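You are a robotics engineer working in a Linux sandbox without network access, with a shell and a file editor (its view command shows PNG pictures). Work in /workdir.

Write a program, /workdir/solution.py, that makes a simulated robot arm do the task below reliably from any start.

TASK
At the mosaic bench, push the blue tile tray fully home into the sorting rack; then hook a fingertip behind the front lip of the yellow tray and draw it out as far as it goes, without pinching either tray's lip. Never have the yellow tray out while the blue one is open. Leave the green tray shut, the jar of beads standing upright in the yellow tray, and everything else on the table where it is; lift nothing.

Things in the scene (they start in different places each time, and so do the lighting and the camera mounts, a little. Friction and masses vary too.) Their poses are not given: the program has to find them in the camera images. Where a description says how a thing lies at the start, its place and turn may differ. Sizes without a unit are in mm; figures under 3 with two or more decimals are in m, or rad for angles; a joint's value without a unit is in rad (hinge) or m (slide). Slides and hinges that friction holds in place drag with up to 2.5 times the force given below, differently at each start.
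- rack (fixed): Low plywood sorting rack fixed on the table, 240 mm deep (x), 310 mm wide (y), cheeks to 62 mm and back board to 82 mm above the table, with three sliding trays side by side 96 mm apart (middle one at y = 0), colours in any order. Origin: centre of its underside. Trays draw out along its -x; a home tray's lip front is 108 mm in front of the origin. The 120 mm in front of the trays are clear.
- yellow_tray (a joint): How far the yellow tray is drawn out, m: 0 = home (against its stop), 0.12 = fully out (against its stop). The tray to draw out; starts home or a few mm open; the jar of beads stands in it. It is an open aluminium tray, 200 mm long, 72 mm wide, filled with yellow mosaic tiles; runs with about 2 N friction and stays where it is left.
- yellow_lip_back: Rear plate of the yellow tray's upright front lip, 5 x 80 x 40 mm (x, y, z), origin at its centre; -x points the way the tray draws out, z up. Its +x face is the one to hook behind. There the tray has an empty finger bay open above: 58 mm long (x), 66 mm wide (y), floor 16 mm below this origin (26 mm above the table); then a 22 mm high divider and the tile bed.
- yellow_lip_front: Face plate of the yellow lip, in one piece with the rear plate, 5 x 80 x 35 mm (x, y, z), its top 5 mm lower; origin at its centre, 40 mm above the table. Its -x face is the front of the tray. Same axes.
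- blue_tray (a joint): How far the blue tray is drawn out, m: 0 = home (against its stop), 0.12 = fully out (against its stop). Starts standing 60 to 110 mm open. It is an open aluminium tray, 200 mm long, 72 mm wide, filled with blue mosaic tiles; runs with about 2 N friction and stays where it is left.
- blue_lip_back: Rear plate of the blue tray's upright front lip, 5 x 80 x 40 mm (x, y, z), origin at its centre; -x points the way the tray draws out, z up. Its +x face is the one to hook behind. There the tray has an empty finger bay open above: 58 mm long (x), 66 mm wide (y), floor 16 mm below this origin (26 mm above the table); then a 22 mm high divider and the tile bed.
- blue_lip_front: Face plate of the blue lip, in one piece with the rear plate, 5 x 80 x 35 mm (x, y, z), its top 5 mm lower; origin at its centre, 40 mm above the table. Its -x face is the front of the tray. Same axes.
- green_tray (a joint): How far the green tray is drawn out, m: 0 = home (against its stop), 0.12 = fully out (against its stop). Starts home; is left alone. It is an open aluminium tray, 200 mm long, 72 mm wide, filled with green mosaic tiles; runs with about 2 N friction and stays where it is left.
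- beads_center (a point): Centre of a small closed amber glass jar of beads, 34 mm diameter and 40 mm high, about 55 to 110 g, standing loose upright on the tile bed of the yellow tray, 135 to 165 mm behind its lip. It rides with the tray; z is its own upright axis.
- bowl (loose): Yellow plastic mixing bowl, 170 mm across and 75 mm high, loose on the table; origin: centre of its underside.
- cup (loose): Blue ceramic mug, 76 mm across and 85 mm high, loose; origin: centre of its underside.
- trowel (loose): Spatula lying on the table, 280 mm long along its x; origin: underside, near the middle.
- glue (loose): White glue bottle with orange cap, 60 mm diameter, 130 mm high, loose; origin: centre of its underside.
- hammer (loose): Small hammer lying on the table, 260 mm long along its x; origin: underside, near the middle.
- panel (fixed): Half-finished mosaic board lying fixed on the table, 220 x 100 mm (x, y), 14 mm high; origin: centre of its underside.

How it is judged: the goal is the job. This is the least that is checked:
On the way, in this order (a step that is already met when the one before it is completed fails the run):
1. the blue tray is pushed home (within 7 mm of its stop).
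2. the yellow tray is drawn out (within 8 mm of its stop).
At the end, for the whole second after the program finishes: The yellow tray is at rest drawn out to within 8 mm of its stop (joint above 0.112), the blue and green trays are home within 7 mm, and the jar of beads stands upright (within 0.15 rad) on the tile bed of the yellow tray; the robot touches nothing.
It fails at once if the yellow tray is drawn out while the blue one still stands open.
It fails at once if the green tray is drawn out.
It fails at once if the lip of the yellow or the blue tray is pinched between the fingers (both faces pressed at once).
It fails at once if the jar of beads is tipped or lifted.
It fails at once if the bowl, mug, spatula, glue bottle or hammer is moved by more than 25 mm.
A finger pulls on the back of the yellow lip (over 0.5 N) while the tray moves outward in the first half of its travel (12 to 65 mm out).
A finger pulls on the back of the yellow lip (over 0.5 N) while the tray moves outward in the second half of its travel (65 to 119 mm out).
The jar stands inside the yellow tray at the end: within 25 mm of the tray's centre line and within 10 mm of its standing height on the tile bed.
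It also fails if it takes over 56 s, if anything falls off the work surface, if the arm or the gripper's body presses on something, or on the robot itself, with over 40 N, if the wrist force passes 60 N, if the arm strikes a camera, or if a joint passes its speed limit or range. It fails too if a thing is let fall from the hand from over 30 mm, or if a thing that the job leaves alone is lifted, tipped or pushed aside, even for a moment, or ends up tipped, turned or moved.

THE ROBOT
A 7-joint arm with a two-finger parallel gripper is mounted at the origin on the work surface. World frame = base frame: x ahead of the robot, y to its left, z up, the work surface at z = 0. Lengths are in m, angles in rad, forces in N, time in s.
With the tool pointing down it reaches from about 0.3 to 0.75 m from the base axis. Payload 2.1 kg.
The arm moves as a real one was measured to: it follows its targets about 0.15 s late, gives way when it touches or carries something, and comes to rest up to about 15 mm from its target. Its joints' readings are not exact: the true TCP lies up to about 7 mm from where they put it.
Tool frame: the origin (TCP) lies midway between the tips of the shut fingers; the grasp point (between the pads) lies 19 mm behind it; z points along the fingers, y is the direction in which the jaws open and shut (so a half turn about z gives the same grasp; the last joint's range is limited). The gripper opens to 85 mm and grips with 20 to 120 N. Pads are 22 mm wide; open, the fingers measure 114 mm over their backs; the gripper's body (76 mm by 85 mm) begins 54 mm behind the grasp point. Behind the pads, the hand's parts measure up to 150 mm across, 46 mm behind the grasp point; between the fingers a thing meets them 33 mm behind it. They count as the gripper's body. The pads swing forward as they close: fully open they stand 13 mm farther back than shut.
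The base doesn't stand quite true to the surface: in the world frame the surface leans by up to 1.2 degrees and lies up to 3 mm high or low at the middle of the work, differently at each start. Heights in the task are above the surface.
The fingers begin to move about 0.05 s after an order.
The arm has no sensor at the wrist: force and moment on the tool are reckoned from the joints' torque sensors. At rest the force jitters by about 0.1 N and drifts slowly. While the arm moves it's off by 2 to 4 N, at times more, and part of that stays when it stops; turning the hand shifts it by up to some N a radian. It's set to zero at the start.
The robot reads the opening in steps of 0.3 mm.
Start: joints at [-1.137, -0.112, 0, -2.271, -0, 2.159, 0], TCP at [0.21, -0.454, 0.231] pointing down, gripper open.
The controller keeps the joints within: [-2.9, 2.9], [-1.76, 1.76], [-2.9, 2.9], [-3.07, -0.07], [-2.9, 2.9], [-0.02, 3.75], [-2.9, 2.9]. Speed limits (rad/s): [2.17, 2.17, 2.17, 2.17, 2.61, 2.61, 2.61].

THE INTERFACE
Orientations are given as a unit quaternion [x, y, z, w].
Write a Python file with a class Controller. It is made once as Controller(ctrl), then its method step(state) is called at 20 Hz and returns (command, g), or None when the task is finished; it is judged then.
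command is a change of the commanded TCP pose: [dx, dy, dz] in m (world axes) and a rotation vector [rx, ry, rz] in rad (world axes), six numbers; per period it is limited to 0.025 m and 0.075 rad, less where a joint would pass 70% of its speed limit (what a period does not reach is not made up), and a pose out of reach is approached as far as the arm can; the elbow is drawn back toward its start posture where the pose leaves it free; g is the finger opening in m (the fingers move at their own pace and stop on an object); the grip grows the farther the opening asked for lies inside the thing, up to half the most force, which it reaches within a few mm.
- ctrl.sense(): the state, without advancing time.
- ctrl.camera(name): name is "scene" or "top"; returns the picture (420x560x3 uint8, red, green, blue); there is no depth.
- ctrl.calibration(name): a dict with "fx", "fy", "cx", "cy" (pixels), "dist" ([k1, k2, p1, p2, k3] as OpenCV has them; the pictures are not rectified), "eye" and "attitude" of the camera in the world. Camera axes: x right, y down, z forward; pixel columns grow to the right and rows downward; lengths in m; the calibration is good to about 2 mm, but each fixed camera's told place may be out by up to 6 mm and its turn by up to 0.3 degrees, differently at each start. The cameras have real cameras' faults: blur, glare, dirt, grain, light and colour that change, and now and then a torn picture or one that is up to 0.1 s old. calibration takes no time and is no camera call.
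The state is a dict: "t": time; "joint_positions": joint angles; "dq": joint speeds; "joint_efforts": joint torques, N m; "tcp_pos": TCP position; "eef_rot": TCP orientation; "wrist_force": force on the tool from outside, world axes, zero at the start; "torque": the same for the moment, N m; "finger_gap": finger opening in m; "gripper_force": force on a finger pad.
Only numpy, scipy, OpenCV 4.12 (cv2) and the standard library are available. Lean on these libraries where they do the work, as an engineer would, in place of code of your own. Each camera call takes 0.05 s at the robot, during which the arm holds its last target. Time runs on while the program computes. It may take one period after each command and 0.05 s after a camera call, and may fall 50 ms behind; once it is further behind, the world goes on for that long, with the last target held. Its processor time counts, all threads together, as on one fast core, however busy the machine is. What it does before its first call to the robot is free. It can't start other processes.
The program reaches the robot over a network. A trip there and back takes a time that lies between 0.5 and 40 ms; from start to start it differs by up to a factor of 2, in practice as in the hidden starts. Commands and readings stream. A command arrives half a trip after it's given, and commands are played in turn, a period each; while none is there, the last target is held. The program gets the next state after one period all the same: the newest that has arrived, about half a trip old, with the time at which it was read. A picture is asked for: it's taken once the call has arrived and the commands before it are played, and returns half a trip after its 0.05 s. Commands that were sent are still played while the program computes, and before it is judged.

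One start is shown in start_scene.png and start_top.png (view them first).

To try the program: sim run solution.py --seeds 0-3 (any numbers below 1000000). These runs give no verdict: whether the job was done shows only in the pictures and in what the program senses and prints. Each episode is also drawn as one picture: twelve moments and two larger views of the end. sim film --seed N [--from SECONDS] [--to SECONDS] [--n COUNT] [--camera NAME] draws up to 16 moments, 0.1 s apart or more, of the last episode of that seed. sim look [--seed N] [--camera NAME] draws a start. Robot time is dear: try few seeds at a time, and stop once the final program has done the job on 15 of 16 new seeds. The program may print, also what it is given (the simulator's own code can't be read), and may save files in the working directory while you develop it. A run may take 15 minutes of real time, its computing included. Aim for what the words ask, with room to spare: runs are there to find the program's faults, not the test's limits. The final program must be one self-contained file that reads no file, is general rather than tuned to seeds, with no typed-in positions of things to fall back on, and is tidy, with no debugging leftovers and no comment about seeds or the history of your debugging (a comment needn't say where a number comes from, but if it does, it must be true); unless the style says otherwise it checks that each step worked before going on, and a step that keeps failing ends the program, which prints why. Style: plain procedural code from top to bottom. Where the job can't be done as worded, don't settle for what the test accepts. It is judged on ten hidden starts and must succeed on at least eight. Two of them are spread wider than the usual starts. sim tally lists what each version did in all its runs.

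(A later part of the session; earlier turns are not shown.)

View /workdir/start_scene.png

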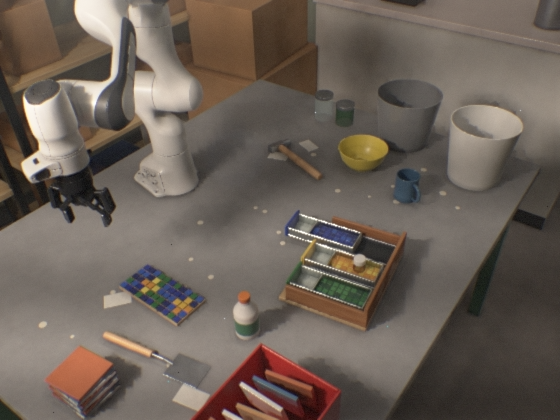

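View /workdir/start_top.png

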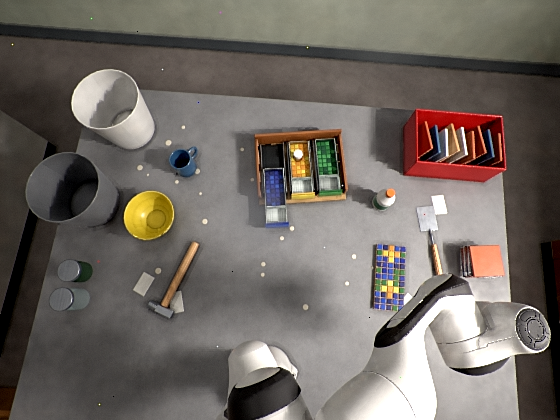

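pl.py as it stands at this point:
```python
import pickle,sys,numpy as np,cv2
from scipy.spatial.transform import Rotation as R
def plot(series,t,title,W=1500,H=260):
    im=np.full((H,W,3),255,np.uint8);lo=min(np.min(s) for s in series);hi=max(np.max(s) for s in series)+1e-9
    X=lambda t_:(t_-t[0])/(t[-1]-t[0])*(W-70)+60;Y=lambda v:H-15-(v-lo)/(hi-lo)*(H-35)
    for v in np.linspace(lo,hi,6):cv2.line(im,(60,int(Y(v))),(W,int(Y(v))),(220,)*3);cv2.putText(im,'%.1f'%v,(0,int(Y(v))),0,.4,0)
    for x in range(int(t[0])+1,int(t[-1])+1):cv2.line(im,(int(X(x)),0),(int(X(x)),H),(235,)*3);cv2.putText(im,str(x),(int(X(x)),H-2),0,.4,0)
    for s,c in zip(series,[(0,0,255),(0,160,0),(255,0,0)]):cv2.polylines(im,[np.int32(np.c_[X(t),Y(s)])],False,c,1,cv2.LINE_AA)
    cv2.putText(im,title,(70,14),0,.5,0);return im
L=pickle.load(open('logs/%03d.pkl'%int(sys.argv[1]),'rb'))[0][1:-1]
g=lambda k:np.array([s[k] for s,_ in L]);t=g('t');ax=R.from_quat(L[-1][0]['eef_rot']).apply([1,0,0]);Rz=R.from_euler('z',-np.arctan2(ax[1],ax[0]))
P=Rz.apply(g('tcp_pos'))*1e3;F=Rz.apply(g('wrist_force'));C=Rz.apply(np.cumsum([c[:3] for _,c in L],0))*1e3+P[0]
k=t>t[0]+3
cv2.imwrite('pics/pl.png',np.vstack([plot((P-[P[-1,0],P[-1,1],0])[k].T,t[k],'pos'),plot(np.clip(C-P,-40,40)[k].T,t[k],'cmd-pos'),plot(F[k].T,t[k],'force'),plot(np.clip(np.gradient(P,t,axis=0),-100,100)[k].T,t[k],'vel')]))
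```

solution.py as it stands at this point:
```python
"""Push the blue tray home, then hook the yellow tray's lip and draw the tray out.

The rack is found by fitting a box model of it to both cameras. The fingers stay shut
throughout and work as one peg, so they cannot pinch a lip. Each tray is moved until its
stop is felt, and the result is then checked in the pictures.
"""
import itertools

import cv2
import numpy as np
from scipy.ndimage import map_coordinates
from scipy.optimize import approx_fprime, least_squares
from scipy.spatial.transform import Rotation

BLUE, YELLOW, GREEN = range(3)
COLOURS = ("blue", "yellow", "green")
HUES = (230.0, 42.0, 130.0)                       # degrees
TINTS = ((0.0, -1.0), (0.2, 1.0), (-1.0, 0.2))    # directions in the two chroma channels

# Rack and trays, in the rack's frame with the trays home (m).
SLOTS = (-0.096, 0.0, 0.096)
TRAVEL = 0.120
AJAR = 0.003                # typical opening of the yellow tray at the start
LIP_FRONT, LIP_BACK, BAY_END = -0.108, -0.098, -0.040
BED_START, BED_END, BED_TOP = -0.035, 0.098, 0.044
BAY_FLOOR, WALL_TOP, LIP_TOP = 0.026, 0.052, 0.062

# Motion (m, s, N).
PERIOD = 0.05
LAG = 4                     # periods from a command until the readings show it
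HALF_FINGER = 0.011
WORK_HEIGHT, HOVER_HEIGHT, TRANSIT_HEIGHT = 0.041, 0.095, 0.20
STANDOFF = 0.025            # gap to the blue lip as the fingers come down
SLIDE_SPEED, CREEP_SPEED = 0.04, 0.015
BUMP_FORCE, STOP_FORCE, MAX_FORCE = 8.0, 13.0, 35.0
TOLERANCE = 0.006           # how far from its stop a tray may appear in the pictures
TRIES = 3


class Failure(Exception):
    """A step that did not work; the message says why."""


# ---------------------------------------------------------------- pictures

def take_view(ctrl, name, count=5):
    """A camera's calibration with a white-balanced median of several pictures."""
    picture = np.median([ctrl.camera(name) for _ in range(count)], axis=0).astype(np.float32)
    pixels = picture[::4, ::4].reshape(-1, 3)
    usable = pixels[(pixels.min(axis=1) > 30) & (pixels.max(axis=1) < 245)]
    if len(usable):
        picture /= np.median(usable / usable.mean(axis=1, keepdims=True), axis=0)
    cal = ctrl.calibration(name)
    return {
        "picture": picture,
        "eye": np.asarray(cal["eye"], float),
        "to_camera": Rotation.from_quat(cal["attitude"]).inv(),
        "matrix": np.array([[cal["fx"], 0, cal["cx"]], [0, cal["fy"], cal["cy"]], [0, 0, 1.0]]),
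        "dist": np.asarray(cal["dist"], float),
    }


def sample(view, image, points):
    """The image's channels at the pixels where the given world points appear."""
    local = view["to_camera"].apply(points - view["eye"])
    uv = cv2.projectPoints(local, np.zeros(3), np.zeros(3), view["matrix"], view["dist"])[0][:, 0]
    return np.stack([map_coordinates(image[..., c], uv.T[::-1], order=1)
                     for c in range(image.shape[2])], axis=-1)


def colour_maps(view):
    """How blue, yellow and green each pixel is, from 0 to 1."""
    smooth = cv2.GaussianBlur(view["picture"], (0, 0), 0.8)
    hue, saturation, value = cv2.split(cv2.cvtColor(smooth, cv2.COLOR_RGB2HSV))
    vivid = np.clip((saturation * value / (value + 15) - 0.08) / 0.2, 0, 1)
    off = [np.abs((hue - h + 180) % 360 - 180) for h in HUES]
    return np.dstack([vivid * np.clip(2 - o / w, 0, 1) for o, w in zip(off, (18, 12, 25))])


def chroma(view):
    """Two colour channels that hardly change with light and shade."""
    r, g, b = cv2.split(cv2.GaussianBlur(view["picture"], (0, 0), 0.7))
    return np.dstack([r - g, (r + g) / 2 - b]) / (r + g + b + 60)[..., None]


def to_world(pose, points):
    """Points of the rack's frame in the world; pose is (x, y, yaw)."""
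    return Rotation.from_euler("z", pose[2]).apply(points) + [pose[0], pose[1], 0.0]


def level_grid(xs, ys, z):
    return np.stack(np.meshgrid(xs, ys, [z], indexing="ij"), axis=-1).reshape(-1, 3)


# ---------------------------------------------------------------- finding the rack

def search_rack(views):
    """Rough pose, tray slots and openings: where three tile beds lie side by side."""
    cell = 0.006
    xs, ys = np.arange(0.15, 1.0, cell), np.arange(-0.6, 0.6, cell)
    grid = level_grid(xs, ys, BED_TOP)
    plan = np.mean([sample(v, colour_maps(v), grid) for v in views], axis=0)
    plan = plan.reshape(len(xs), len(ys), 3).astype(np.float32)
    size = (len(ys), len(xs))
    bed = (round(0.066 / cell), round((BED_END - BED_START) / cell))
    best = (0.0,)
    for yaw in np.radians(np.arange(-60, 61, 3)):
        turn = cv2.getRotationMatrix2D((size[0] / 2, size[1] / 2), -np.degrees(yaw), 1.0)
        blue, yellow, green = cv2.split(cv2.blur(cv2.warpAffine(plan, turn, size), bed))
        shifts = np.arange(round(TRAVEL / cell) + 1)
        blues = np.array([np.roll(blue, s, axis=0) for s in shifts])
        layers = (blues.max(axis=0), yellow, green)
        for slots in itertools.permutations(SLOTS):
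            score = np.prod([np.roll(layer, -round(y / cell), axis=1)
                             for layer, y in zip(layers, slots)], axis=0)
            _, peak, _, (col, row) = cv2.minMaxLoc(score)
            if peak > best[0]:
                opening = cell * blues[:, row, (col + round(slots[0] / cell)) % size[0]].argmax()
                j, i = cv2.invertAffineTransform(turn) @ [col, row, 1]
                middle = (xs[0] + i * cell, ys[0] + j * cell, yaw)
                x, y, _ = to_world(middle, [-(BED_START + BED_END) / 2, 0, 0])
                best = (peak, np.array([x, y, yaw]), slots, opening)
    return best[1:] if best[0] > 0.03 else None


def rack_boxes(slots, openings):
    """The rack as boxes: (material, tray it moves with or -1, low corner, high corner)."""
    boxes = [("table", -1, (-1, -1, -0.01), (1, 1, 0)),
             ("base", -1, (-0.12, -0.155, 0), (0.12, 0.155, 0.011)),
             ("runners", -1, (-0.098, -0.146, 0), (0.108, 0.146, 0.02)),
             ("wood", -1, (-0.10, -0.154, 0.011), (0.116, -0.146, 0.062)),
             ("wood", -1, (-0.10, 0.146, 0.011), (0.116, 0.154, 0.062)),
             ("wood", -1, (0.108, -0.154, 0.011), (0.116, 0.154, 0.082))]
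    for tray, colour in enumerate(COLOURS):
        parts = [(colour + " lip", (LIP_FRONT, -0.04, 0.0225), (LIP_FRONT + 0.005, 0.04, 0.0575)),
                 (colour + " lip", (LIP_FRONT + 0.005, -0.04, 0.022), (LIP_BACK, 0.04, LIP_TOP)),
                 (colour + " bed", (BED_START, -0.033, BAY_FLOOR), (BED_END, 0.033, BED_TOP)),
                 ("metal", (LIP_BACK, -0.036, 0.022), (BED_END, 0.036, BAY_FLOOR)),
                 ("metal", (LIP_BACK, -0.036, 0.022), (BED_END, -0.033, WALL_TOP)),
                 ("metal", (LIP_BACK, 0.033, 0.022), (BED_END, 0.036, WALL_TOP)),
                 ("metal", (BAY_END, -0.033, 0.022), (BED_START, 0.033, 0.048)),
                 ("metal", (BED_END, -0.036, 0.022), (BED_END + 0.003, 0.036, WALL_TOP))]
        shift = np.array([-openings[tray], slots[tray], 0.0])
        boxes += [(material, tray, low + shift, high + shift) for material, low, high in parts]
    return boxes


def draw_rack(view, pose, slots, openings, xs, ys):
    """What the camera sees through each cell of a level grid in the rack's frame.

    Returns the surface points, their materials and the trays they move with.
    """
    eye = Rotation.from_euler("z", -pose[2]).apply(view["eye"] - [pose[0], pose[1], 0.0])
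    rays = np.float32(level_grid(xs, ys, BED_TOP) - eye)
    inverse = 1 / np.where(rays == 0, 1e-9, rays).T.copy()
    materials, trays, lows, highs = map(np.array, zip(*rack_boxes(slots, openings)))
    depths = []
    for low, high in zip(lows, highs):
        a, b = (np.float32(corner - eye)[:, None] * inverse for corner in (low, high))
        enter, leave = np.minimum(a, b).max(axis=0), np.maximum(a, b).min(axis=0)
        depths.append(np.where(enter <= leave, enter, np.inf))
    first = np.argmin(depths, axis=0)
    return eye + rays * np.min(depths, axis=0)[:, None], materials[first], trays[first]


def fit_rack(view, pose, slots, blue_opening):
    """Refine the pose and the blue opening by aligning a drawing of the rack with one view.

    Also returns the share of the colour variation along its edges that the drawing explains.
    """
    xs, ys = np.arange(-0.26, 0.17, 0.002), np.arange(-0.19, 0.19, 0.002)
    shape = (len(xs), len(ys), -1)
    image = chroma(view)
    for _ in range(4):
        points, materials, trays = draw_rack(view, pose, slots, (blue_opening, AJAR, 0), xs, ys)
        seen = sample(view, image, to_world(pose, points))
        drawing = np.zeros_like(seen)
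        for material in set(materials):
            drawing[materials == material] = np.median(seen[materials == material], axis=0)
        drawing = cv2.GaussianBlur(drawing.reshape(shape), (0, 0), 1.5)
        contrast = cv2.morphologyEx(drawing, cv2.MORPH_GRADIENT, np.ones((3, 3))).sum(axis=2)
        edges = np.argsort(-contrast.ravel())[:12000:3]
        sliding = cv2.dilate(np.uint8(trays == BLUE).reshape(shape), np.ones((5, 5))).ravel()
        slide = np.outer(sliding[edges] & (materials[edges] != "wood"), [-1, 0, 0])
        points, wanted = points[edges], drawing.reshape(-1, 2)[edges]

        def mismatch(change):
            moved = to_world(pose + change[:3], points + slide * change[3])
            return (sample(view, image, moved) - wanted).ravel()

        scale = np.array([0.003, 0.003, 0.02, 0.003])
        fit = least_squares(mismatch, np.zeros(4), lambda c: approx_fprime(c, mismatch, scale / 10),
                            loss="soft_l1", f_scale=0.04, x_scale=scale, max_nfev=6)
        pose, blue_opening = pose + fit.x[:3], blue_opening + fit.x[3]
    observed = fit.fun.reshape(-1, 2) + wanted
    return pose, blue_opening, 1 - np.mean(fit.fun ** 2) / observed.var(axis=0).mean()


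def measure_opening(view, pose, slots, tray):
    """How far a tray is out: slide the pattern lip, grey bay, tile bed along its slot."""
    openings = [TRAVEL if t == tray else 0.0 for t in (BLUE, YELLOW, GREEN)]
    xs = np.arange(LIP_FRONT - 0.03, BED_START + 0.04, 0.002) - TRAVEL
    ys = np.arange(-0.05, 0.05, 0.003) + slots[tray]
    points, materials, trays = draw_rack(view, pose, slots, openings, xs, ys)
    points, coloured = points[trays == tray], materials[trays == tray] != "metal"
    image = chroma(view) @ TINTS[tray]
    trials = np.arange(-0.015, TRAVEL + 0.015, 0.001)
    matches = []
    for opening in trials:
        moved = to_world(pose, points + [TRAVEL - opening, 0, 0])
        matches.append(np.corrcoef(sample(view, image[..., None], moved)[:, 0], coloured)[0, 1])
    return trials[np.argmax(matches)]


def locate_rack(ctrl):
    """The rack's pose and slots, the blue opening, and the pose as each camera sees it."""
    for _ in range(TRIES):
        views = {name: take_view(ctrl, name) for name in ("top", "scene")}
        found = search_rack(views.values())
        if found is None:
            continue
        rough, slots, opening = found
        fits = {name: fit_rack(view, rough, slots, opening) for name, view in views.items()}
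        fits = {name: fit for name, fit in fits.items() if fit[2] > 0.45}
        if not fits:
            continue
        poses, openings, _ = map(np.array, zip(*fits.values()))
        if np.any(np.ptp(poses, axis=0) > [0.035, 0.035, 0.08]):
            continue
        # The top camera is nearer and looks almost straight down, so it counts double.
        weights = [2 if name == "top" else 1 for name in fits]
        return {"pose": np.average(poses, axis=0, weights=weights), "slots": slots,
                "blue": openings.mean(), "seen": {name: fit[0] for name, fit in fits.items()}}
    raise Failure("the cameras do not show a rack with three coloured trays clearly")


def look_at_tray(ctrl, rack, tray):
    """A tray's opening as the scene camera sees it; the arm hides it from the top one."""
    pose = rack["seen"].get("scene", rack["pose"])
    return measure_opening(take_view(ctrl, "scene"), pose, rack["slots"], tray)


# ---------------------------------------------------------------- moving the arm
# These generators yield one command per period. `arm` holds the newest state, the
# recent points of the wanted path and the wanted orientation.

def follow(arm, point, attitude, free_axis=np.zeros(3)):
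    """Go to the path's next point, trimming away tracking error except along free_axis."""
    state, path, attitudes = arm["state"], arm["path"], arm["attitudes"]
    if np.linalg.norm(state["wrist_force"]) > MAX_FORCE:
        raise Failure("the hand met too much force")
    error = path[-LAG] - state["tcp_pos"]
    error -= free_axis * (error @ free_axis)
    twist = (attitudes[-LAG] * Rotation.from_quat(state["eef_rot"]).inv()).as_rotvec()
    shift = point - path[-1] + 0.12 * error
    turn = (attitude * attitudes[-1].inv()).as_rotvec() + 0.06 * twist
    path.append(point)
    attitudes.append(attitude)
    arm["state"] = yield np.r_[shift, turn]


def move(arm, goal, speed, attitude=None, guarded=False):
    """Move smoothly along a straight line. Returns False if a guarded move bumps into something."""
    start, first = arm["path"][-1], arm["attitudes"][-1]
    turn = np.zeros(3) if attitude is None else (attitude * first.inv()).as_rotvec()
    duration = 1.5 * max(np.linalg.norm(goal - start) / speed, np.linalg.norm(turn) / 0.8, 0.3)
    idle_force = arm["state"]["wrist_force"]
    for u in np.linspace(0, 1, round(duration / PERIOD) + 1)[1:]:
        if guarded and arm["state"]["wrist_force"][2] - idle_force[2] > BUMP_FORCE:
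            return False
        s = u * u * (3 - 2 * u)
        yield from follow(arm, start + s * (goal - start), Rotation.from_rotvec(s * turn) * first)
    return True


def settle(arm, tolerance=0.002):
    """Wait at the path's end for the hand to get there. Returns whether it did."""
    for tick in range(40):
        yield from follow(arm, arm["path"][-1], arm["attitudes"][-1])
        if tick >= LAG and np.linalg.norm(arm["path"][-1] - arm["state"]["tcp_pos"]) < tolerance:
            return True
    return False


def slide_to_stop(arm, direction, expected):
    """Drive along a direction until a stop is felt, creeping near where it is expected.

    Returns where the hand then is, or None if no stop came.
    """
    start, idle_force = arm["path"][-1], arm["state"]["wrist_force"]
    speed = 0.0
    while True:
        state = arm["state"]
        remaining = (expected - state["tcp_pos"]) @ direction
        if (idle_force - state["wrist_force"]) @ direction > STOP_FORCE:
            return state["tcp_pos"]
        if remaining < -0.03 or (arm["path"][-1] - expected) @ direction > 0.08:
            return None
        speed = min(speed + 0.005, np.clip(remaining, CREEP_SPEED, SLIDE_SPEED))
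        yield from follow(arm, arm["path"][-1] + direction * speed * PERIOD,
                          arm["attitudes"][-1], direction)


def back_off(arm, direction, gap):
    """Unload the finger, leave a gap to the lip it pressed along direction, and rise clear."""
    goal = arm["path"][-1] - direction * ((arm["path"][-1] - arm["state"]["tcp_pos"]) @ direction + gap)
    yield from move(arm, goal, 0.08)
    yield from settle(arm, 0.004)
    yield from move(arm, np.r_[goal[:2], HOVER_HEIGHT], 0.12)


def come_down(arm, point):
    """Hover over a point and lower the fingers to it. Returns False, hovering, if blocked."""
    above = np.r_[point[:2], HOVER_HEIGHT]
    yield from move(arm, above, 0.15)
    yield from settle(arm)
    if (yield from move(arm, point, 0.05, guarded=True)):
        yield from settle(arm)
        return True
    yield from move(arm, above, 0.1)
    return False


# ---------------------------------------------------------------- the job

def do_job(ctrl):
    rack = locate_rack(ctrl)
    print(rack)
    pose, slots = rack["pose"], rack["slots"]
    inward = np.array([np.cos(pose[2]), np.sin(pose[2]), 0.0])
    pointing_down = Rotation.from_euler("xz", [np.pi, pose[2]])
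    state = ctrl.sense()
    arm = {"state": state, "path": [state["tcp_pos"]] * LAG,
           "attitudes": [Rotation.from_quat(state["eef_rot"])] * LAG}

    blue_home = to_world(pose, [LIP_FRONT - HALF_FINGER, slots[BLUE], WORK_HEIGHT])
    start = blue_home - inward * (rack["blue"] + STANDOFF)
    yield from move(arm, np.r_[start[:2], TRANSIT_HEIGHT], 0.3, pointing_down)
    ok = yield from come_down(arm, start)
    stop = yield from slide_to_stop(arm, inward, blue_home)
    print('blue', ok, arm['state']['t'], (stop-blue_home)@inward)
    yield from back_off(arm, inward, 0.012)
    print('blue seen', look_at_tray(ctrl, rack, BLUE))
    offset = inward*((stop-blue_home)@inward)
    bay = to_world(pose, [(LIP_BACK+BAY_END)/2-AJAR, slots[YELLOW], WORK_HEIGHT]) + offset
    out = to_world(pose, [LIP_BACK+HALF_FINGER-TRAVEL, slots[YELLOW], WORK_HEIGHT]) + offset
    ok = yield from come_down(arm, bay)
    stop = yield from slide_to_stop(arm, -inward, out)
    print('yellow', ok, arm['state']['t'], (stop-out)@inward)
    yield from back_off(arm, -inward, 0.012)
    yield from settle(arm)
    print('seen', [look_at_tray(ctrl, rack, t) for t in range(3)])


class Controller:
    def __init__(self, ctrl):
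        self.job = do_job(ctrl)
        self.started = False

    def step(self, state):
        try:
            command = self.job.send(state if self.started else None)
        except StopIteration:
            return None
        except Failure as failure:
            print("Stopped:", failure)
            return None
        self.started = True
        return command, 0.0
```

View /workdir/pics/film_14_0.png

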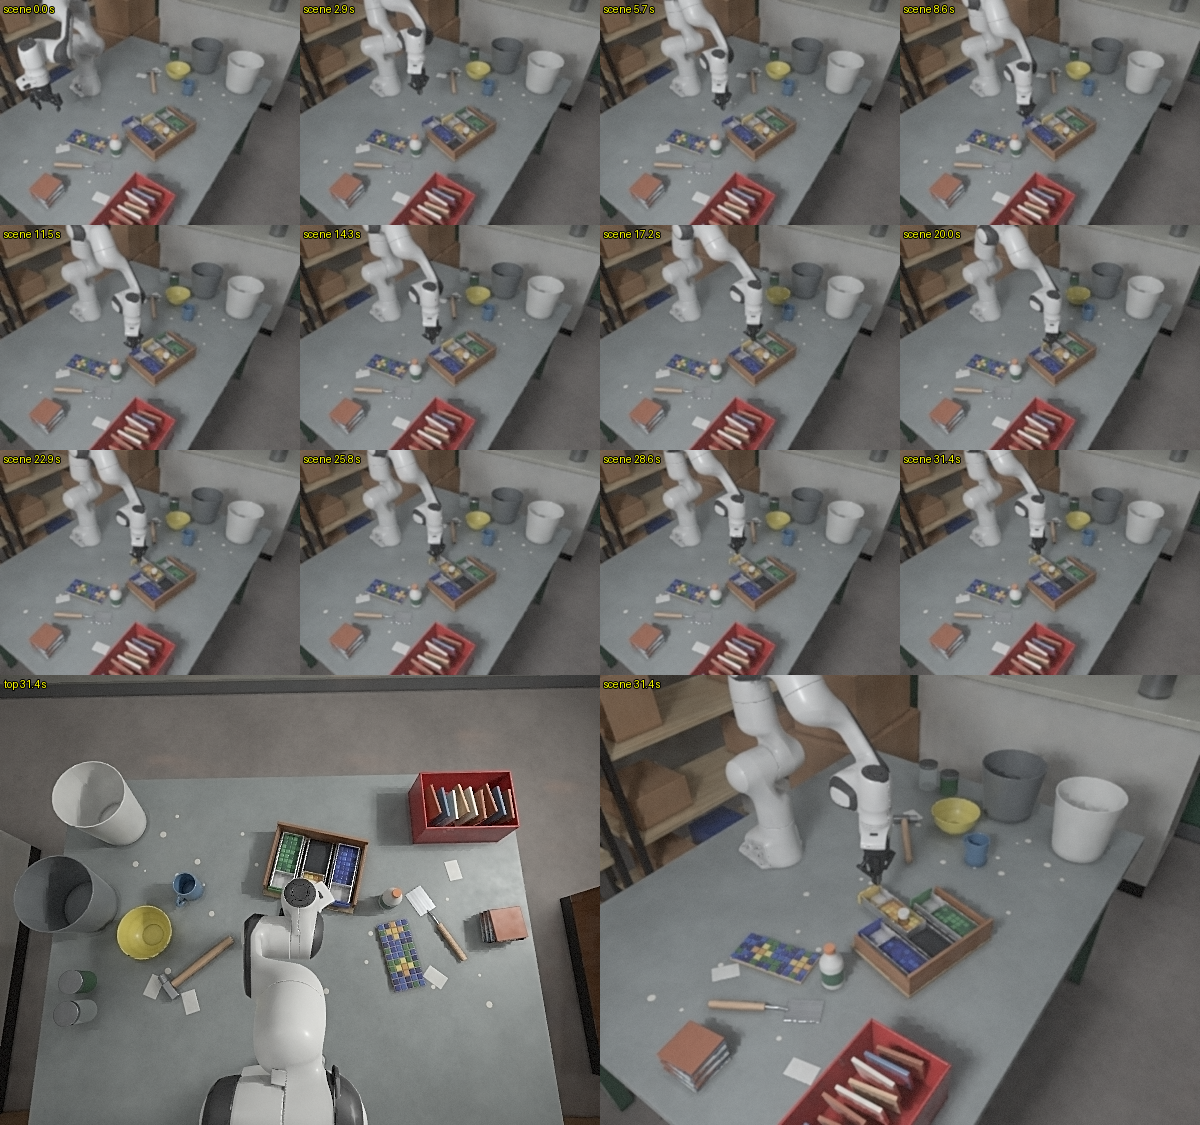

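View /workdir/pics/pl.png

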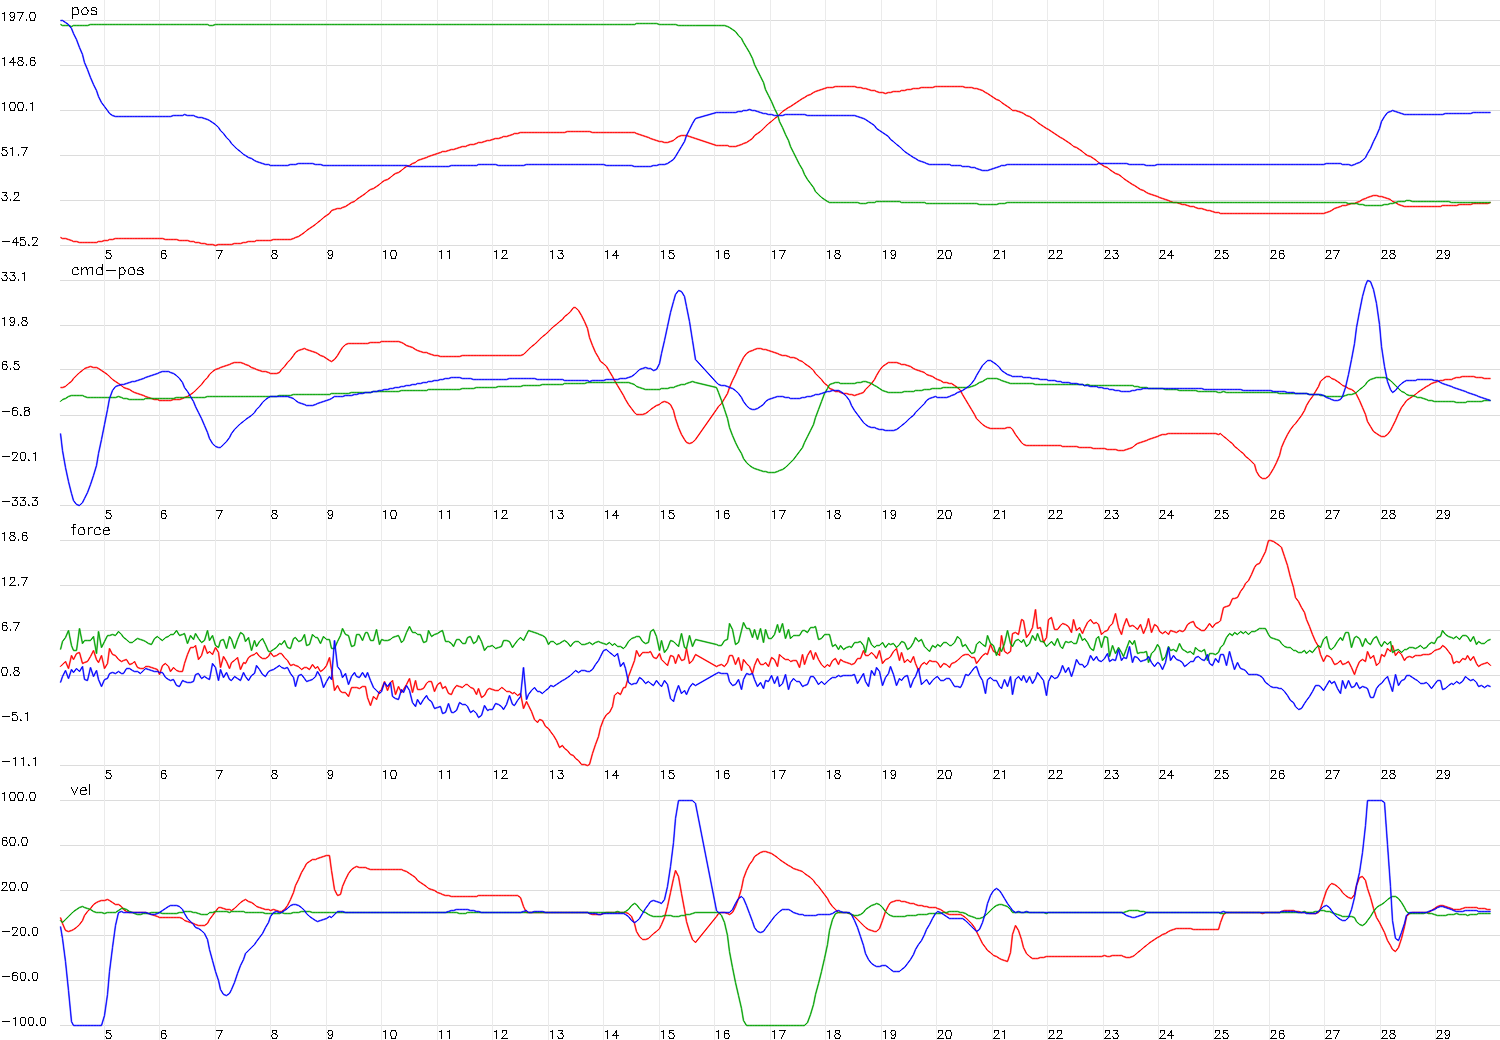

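```bash
cd /workdir; python3 - <<'E'
s=open('solution.py').read()
a=s.index('# Motion (m');b=s.index('class Failure')
s=s[:a]+'''# Motion (m, s, N).
PERIOD = 0.05
LAG = 4                     # periods from a command until the readings show it
HALF_FINGER = 0.011
PUSH_HEIGHT, HOOK_HEIGHT, HOVER_HEIGHT, TRANSIT_HEIGHT = 0.040, 0.044, 0.11, 0.20
STANDOFF = 0.025            # gap to the blue lip as the fingers come down
SLIDE_SPEED, CREEP_SPEED = 0.04, 0.015
BUMP_FORCE, STOP_FORCE, MAX_FORCE = 8.0, 10.0, 35.0
FELT_TOLERANCE = 0.025      # how far from its predicted place a stop may be felt
SEEN_TOLERANCE = 0.006      # how far from its stop a tray may appear in a picture
NO_AXIS = np.zeros(3)


'''+s[b:]
s=s.replace('''    for _ in range(TRIES):
        views''','''    for _ in range(3):
        views''')
s=s[:s.index('def look_at_tray')]+'''def look_at_trays(ctrl, rack, camera, trays):
    """The openings of some trays as one camera sees them."""
    view, pose = take_view(ctrl, camera), rack["seen"].get(camera, rack["pose"])
    return np.array([measure_opening(view, pose, rack["slots"], tray) for tray in trays])


# ---------------------------------------------------------------- moving the arm
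# These generators yield one command per period. `arm` holds the newest state, the
# wanted positions and attitudes so far, and the last tracking error.

def follow(arm, point, attitude, free_axis=NO_AXIS):
    """Go to the path's next point, correcting the tracking error except along free_axis."""
    state, path, attitudes = arm["state"], arm["path"], arm["attitudes"]
    if np.linalg.norm(state["wrist_force"]) > MAX_FORCE:
        raise Failure("the hand met too much force")
    error = path[-LAG] - state["tcp_pos"]
    error -= free_axis * (error @ free_axis)
    lasting = error - np.clip(error, -0.001, 0.001)
    shift = point - path[-1] + 0.8 * (error - arm["error"]) + 0.22 * lasting
    twist = (attitudes[-LAG] * Rotation.from_quat(state["eef_rot"]).inv()).as_rotvec()
    turn = (attitude * attitudes[-1].inv()).as_rotvec() + 0.06 * twist
    path.append(point)
    attitudes.append(attitude)
    arm["error"] = error
    arm["state"] = yield np.r_[shift, turn]


def move(arm, goal, speed, attitude=None, tolerance=0.004, guarded=False, free_axis=NO_AXIS):
    """Move smoothly along a straight line and wait for the hand to arrive.

    Returns whether it did; a guarded move gives up when something pushes the hand upward.
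    """
    start, first = arm["path"][-1], arm["attitudes"][-1]
    turn = np.zeros(3) if attitude is None else (attitude * first.inv()).as_rotvec()
    duration = 1.5 * max(np.linalg.norm(goal - start) / speed, np.linalg.norm(turn) / 0.8, 0.2)
    idle_force = arm["state"]["wrist_force"]
    for time in np.arange(PERIOD, duration + 1.5, PERIOD):
        u = min(time / duration, 1.0)
        s = u * u * (3 - 2 * u)
        yield from follow(arm, start + s * (goal - start), Rotation.from_rotvec(s * turn) * first,
                          free_axis)
        if guarded and arm["state"]["wrist_force"][2] - idle_force[2] > BUMP_FORCE:
            return False
        if time > duration + LAG * PERIOD and np.linalg.norm(arm["error"]) < tolerance:
            return True
    return False


def above(point, height):
    return np.r_[point[:2], height]


def come_down(arm, point):
    """Hover over a point and lower the fingers to it. Returns False, hovering, if blocked."""
    yield from move(arm, above(point, HOVER_HEIGHT), 0.15)
    arrived = yield from move(arm, point, 0.05, tolerance=0.003, guarded=True)
    if not arrived:
        yield from move(arm, above(point, HOVER_HEIGHT), 0.1)
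    return arrived


def slide_to_stop(arm, direction, expected):
    """Drive along a direction until the hand stalls under load, creeping near the expected stop.

    Returns how far beyond the expected place the hand got.
    """
    idle_force = arm["state"]["wrist_force"]
    speed, progress = 0.0, []
    while True:
        progress.append((arm["state"]["tcp_pos"] - expected) @ direction)
        load = (idle_force - arm["state"]["wrist_force"]) @ direction
        stalled = len(progress) > 8 and progress[-1] - progress[-8] < 0.001
        lead = (arm["path"][-1] - arm["state"]["tcp_pos"]) @ direction
        if (stalled and load > STOP_FORCE) or lead > 0.04 or progress[-1] > FELT_TOLERANCE:
            return progress[-1]
        speed = min(speed + 0.003, np.clip(-progress[-1], CREEP_SPEED, SLIDE_SPEED))
        yield from follow(arm, arm["path"][-1] + direction * speed * PERIOD,
                          arm["attitudes"][-1], direction)


def back_off(arm, direction, gap):
    """Unload the fingers, leave a gap to the lip they pressed along direction, and rise clear."""
    lead = (arm["path"][-1] - arm["state"]["tcp_pos"]) @ direction
    unloaded = arm["path"][-1] - direction * lead
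    yield from move(arm, unloaded, 0.08, free_axis=direction)
    yield from move(arm, unloaded - direction * gap, 0.04)
    yield from move(arm, above(arm["path"][-1], HOVER_HEIGHT), 0.08)


def check_trays(ctrl, arm, rack, wanted):
    """Whether the trays are seen at the wanted openings, and the openings seen.

    If the scene camera disagrees, the arm goes back to where it started, out of the top
    camera's way, and that camera decides.
    """
    trays, targets = list(wanted), np.array(list(wanted.values()))
    seen = look_at_trays(ctrl, rack, "scene", trays)
    if np.abs(seen - targets).max() > SEEN_TOLERANCE:
        yield from move(arm, above(arm["path"][-1], TRANSIT_HEIGHT), 0.2)
        yield from move(arm, arm["path"][0], 0.35, tolerance=0.02)
        seen = look_at_trays(ctrl, rack, "top", trays)
    print("Seen open:", ", ".join(f"{COLOURS[t]} {1000 * d:.0f} mm" for t, d in zip(trays, seen)))
    return np.abs(seen - targets).max() <= SEEN_TOLERANCE, dict(zip(trays, seen))


def approach(arm, rack, point):
    """Bring the shut fingers down to a point, crossing the table high if they are far from it."""
    if arm["path"][-1][2] > HOVER_HEIGHT + 0.01:
        pointing_down = Rotation.from_euler("xz", [np.pi, rack["pose"][2]])
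        yield from move(arm, above(point, TRANSIT_HEIGHT), 0.3, pointing_down, tolerance=0.01)
    if arm["state"]["finger_gap"] > 0.005:
        raise Failure("the fingers did not shut")
    return (yield from come_down(arm, point))


# ---------------------------------------------------------------- the job

def push_blue_home(ctrl, arm, rack, inward):
    """Push on the blue lip's front. Returns how far behind its predicted place the stop was felt."""
    home = to_world(rack["pose"], [LIP_FRONT - HALF_FINGER, rack["slots"][BLUE], PUSH_HEIGHT])
    opening = rack["blue"]
    for extra_room in (0.0, 0.01, 0.02):
        if not (yield from approach(arm, rack, home - inward * (opening + STANDOFF + extra_room))):
            reason = "the fingers could not get down in front of it"
            continue
        beyond = yield from slide_to_stop(arm, inward, home)
        print(f"Blue push ended {1000 * beyond:+.0f} mm from the predicted stop")
        yield from back_off(arm, inward, 0.018)
        looks_home, seen = yield from check_trays(ctrl, arm, rack, {BLUE: 0.0})
        if looks_home and abs(beyond) < FELT_TOLERANCE:
            return beyond
        reason = "its stop was not felt" if looks_home else "it is still seen open"
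        opening = max(seen[BLUE], -beyond, 0.0)
    raise Failure("the blue tray is not home: " + reason)


def draw_yellow_out(ctrl, arm, rack, inward, depth_error):
    """Dip into the yellow tray's finger bay and pull on the back of its lip."""
    def in_slot(x, y):
        return to_world(rack["pose"], [x + depth_error, rack["slots"][YELLOW] + y, HOOK_HEIGHT])

    opening = AJAR
    for sideways in (0.0, 0.01, -0.01):
        bay = in_slot((LIP_BACK + BAY_END) / 2 - opening, sideways)
        if not (yield from approach(arm, rack, bay)):
            reason = "the fingers could not get into its bay"
            continue
        out = in_slot(LIP_BACK + HALF_FINGER - TRAVEL, sideways)
        beyond = yield from slide_to_stop(arm, -inward, out)
        print(f"Yellow pull ended {1000 * beyond:+.0f} mm from the predicted stop")
        yield from back_off(arm, -inward, 0.012)
        wanted = {BLUE: 0.0, YELLOW: TRAVEL, GREEN: 0.0}
        looks_done, seen = yield from check_trays(ctrl, arm, rack, wanted)
        if looks_done and abs(beyond) < FELT_TOLERANCE:
            return
        if max(abs(seen[BLUE]), abs(seen[GREEN])) > SEEN_TOLERANCE:
            raise Failure("the blue or the green tray is not seen home")
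        reason = "its stop was not felt" if looks_done else "it is not seen at its stop"
        opening = np.clip(seen[YELLOW], 0.0, TRAVEL)
    raise Failure("the yellow tray is not out: " + reason)


def do_job(ctrl):
    rack = locate_rack(ctrl)
    inward = np.array([np.cos(rack["pose"][2]), np.sin(rack["pose"][2]), 0.0])
    state = ctrl.sense()
    arm = {"state": state, "error": np.zeros(3), "path": [state["tcp_pos"]] * LAG,
           "attitudes": [Rotation.from_quat(state["eef_rot"])] * LAG}
    depth_error = yield from push_blue_home(ctrl, arm, rack, inward)
    yield from draw_yellow_out(ctrl, arm, rack, inward, depth_error)
    print("Done: the blue tray is home and the yellow tray is out")


'''+s[s.index('class Controller'):]
open('solution.py','w').write(s)
E
cat solution.py logtail.py > dev.py; sim run dev.py --seeds 2-4; python3 pl.py 2
```

View /workdir/pics/pl.png

```text
seed 2: ran (29.06 s, 0.83 s of it while the program computed)
  peaks (forces smoothed over 0.04 s; joint_speed as a share of its limit): {'wrist_N': 13.19, 'joint_speed': 0.25}
  printed:
    Blue push ended +1 mm from the predicted stop
    Seen open: blue 1 mm
    Yellow pull ended +1 mm from the predicted stop
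    Seen open: blue 1 mm, yellow 119 mm, green 0 mm
    Done: the blue tray is home and the yellow tray is out
    log 2
seed 3: ran (30.16 s, 0.82 s of it while the program computed)
  peaks (forces smoothed over 0.04 s; joint_speed as a share of its limit): {'wrist_N': 12.44, 'joint_speed': 0.28}
  printed:
    Blue push ended +3 mm from the predicted stop
    Seen open: blue 0 mm
    Yellow pull ended +0 mm from the predicted stop
    Seen open: blue 0 mm, yellow 117 mm, green 0 mm
    Done: the blue tray is home and the yellow tray is out
    log 3
seed 4: ran (32.43 s, 0.84 s of it while the program computed)
  peaks (forces smoothed over 0.04 s; joint_speed as a share of its limit): {'wrist_N': 11.98, 'joint_speed': 0.24}
  printed:
    Blue push ended +12 mm from the predicted stop
    Seen open: blue 1 mm
    Yellow pull ended -1 mm from the predicted stop
    Seen open: blue 1 mm, yellow 122 mm, green 1 mm
    Done: the blue tray is home and the yellow tray is out
    log 4
seed 2 drawn, picture: /workdir/pics/film_17_2.png
seed 3 drawn, picture: /workdir/pics/film_17_3.png
seed 4 drawn, picture: /workdir/pics/film_17_4.png
3 run
```

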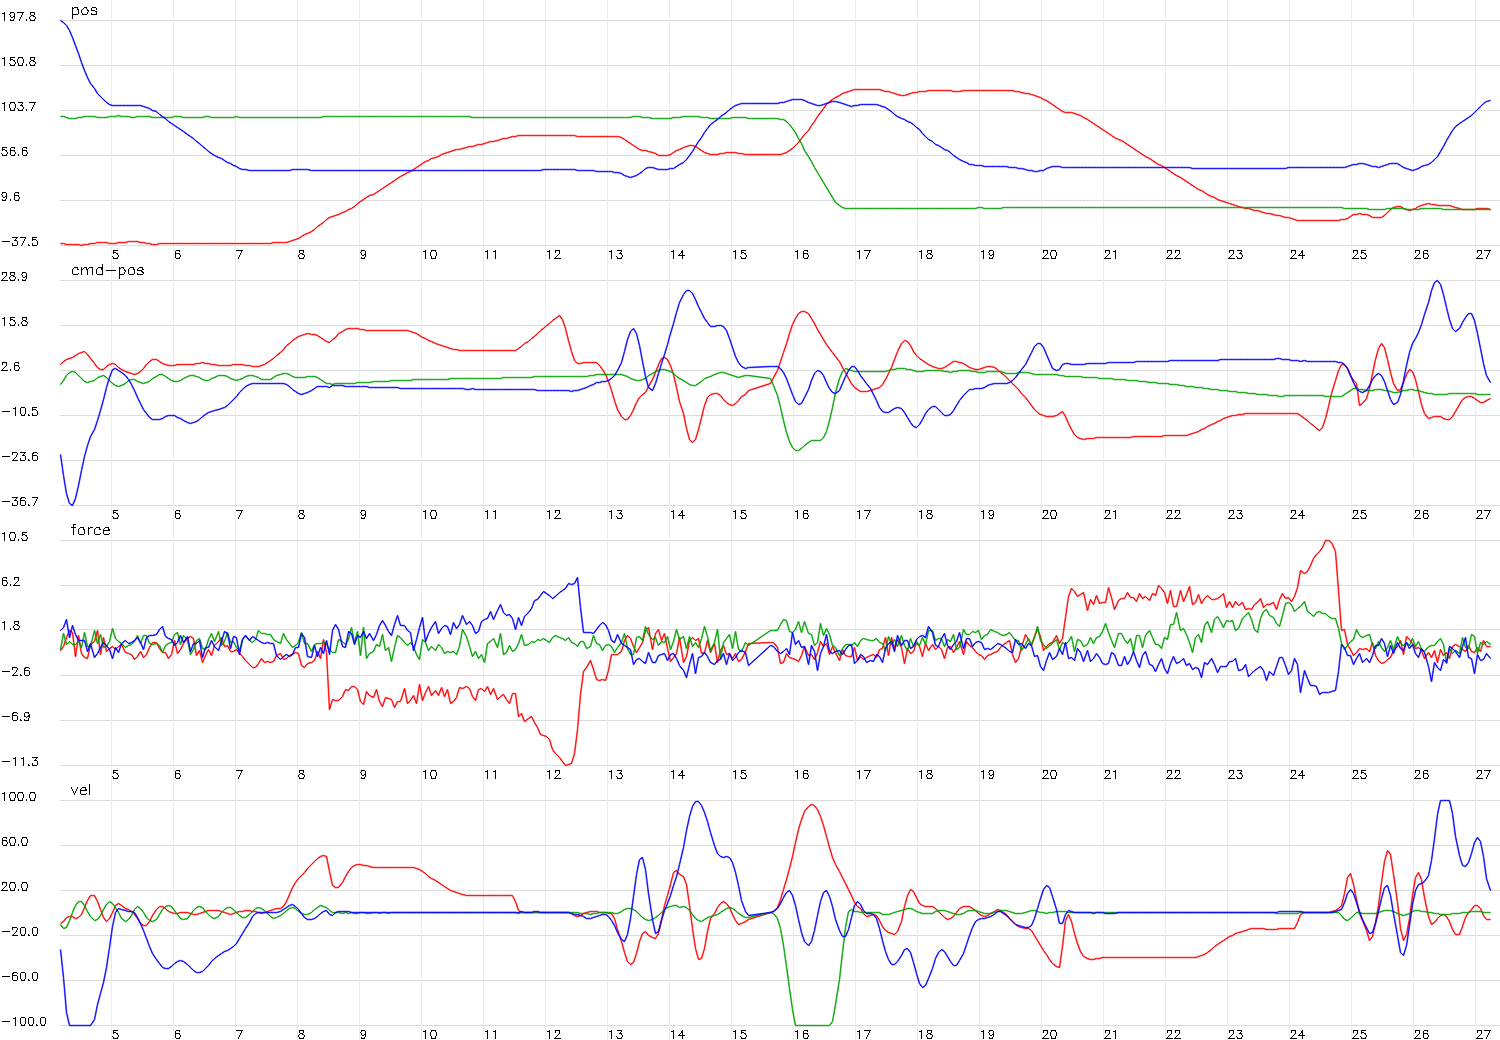

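```bash
cd /workdir; sed -i 's/0.8 \* (error - arm\["error"\]) + 0.22 \* lasting/0.4 * (error - arm["error"]) + 0.16 * lasting/' solution.py
cat solution.py logtail.py > fa.py; cat >> fa.py <<'E'
_l=locate_rack
def locate_rack(c):
    r=_l(c); p=r['pose']; p[:2]+=0.027*np.array([np.sin(p[2]),-np.cos(p[2])]); return r
_cd=come_down
def come_down(arm,p):
    n=len(arm['path']); ok=yield from _cd(arm,p); print('down',ok,arm['state']['t']); return ok
E
cat solution.py logtail.py > fb.py; cat >> fb.py <<'E'
_l=look_at_trays
def look_at_trays(c,r,cam,t):
    return _l(c,r,cam,t)+(0.02 if cam=='scene' else 0)
E
sim run fa.py --seeds 5; sim run fb.py --seeds 11; python3 pl.py 5
```

View /workdir/pics/pl.png

```text
seed 5: ran (33.02 s, 0.73 s of it while the program computed)
  peaks (forces smoothed over 0.04 s; joint_speed as a share of its limit): {'wrist_N': 11.86, 'joint_speed': 0.25}
  printed:
    down True 7.425
    Blue push ended +8 mm from the predicted stop
    Seen open: blue -1 mm
    down False 20.0833
    down True 22.9333
    Yellow pull ended +1 mm from the predicted stop
    Seen open: blue -1 mm, yellow 119 mm, green 0 mm
    Done: the blue tray is home and the yellow tray is out
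    log 5
seed 5 drawn, picture: /workdir/pics/film_18_5.png
1 run
seed 11: ran (40.85 s, 1.11 s of it while the program computed)
  peaks (forces smoothed over 0.04 s; joint_speed as a share of its limit): {'wrist_N': 13.72, 'joint_speed': 0.28}
  printed:
    Blue push ended +10 mm from the predicted stop
    Seen open: blue -2 mm
    Yellow pull ended -0 mm from the predicted stop
    Seen open: blue -2 mm, yellow 120 mm, green -1 mm
    Done: the blue tray is home and the yellow tray is out
    log 6
seed 11 drawn, picture: /workdir/pics/film_19_11.png
1 run
```

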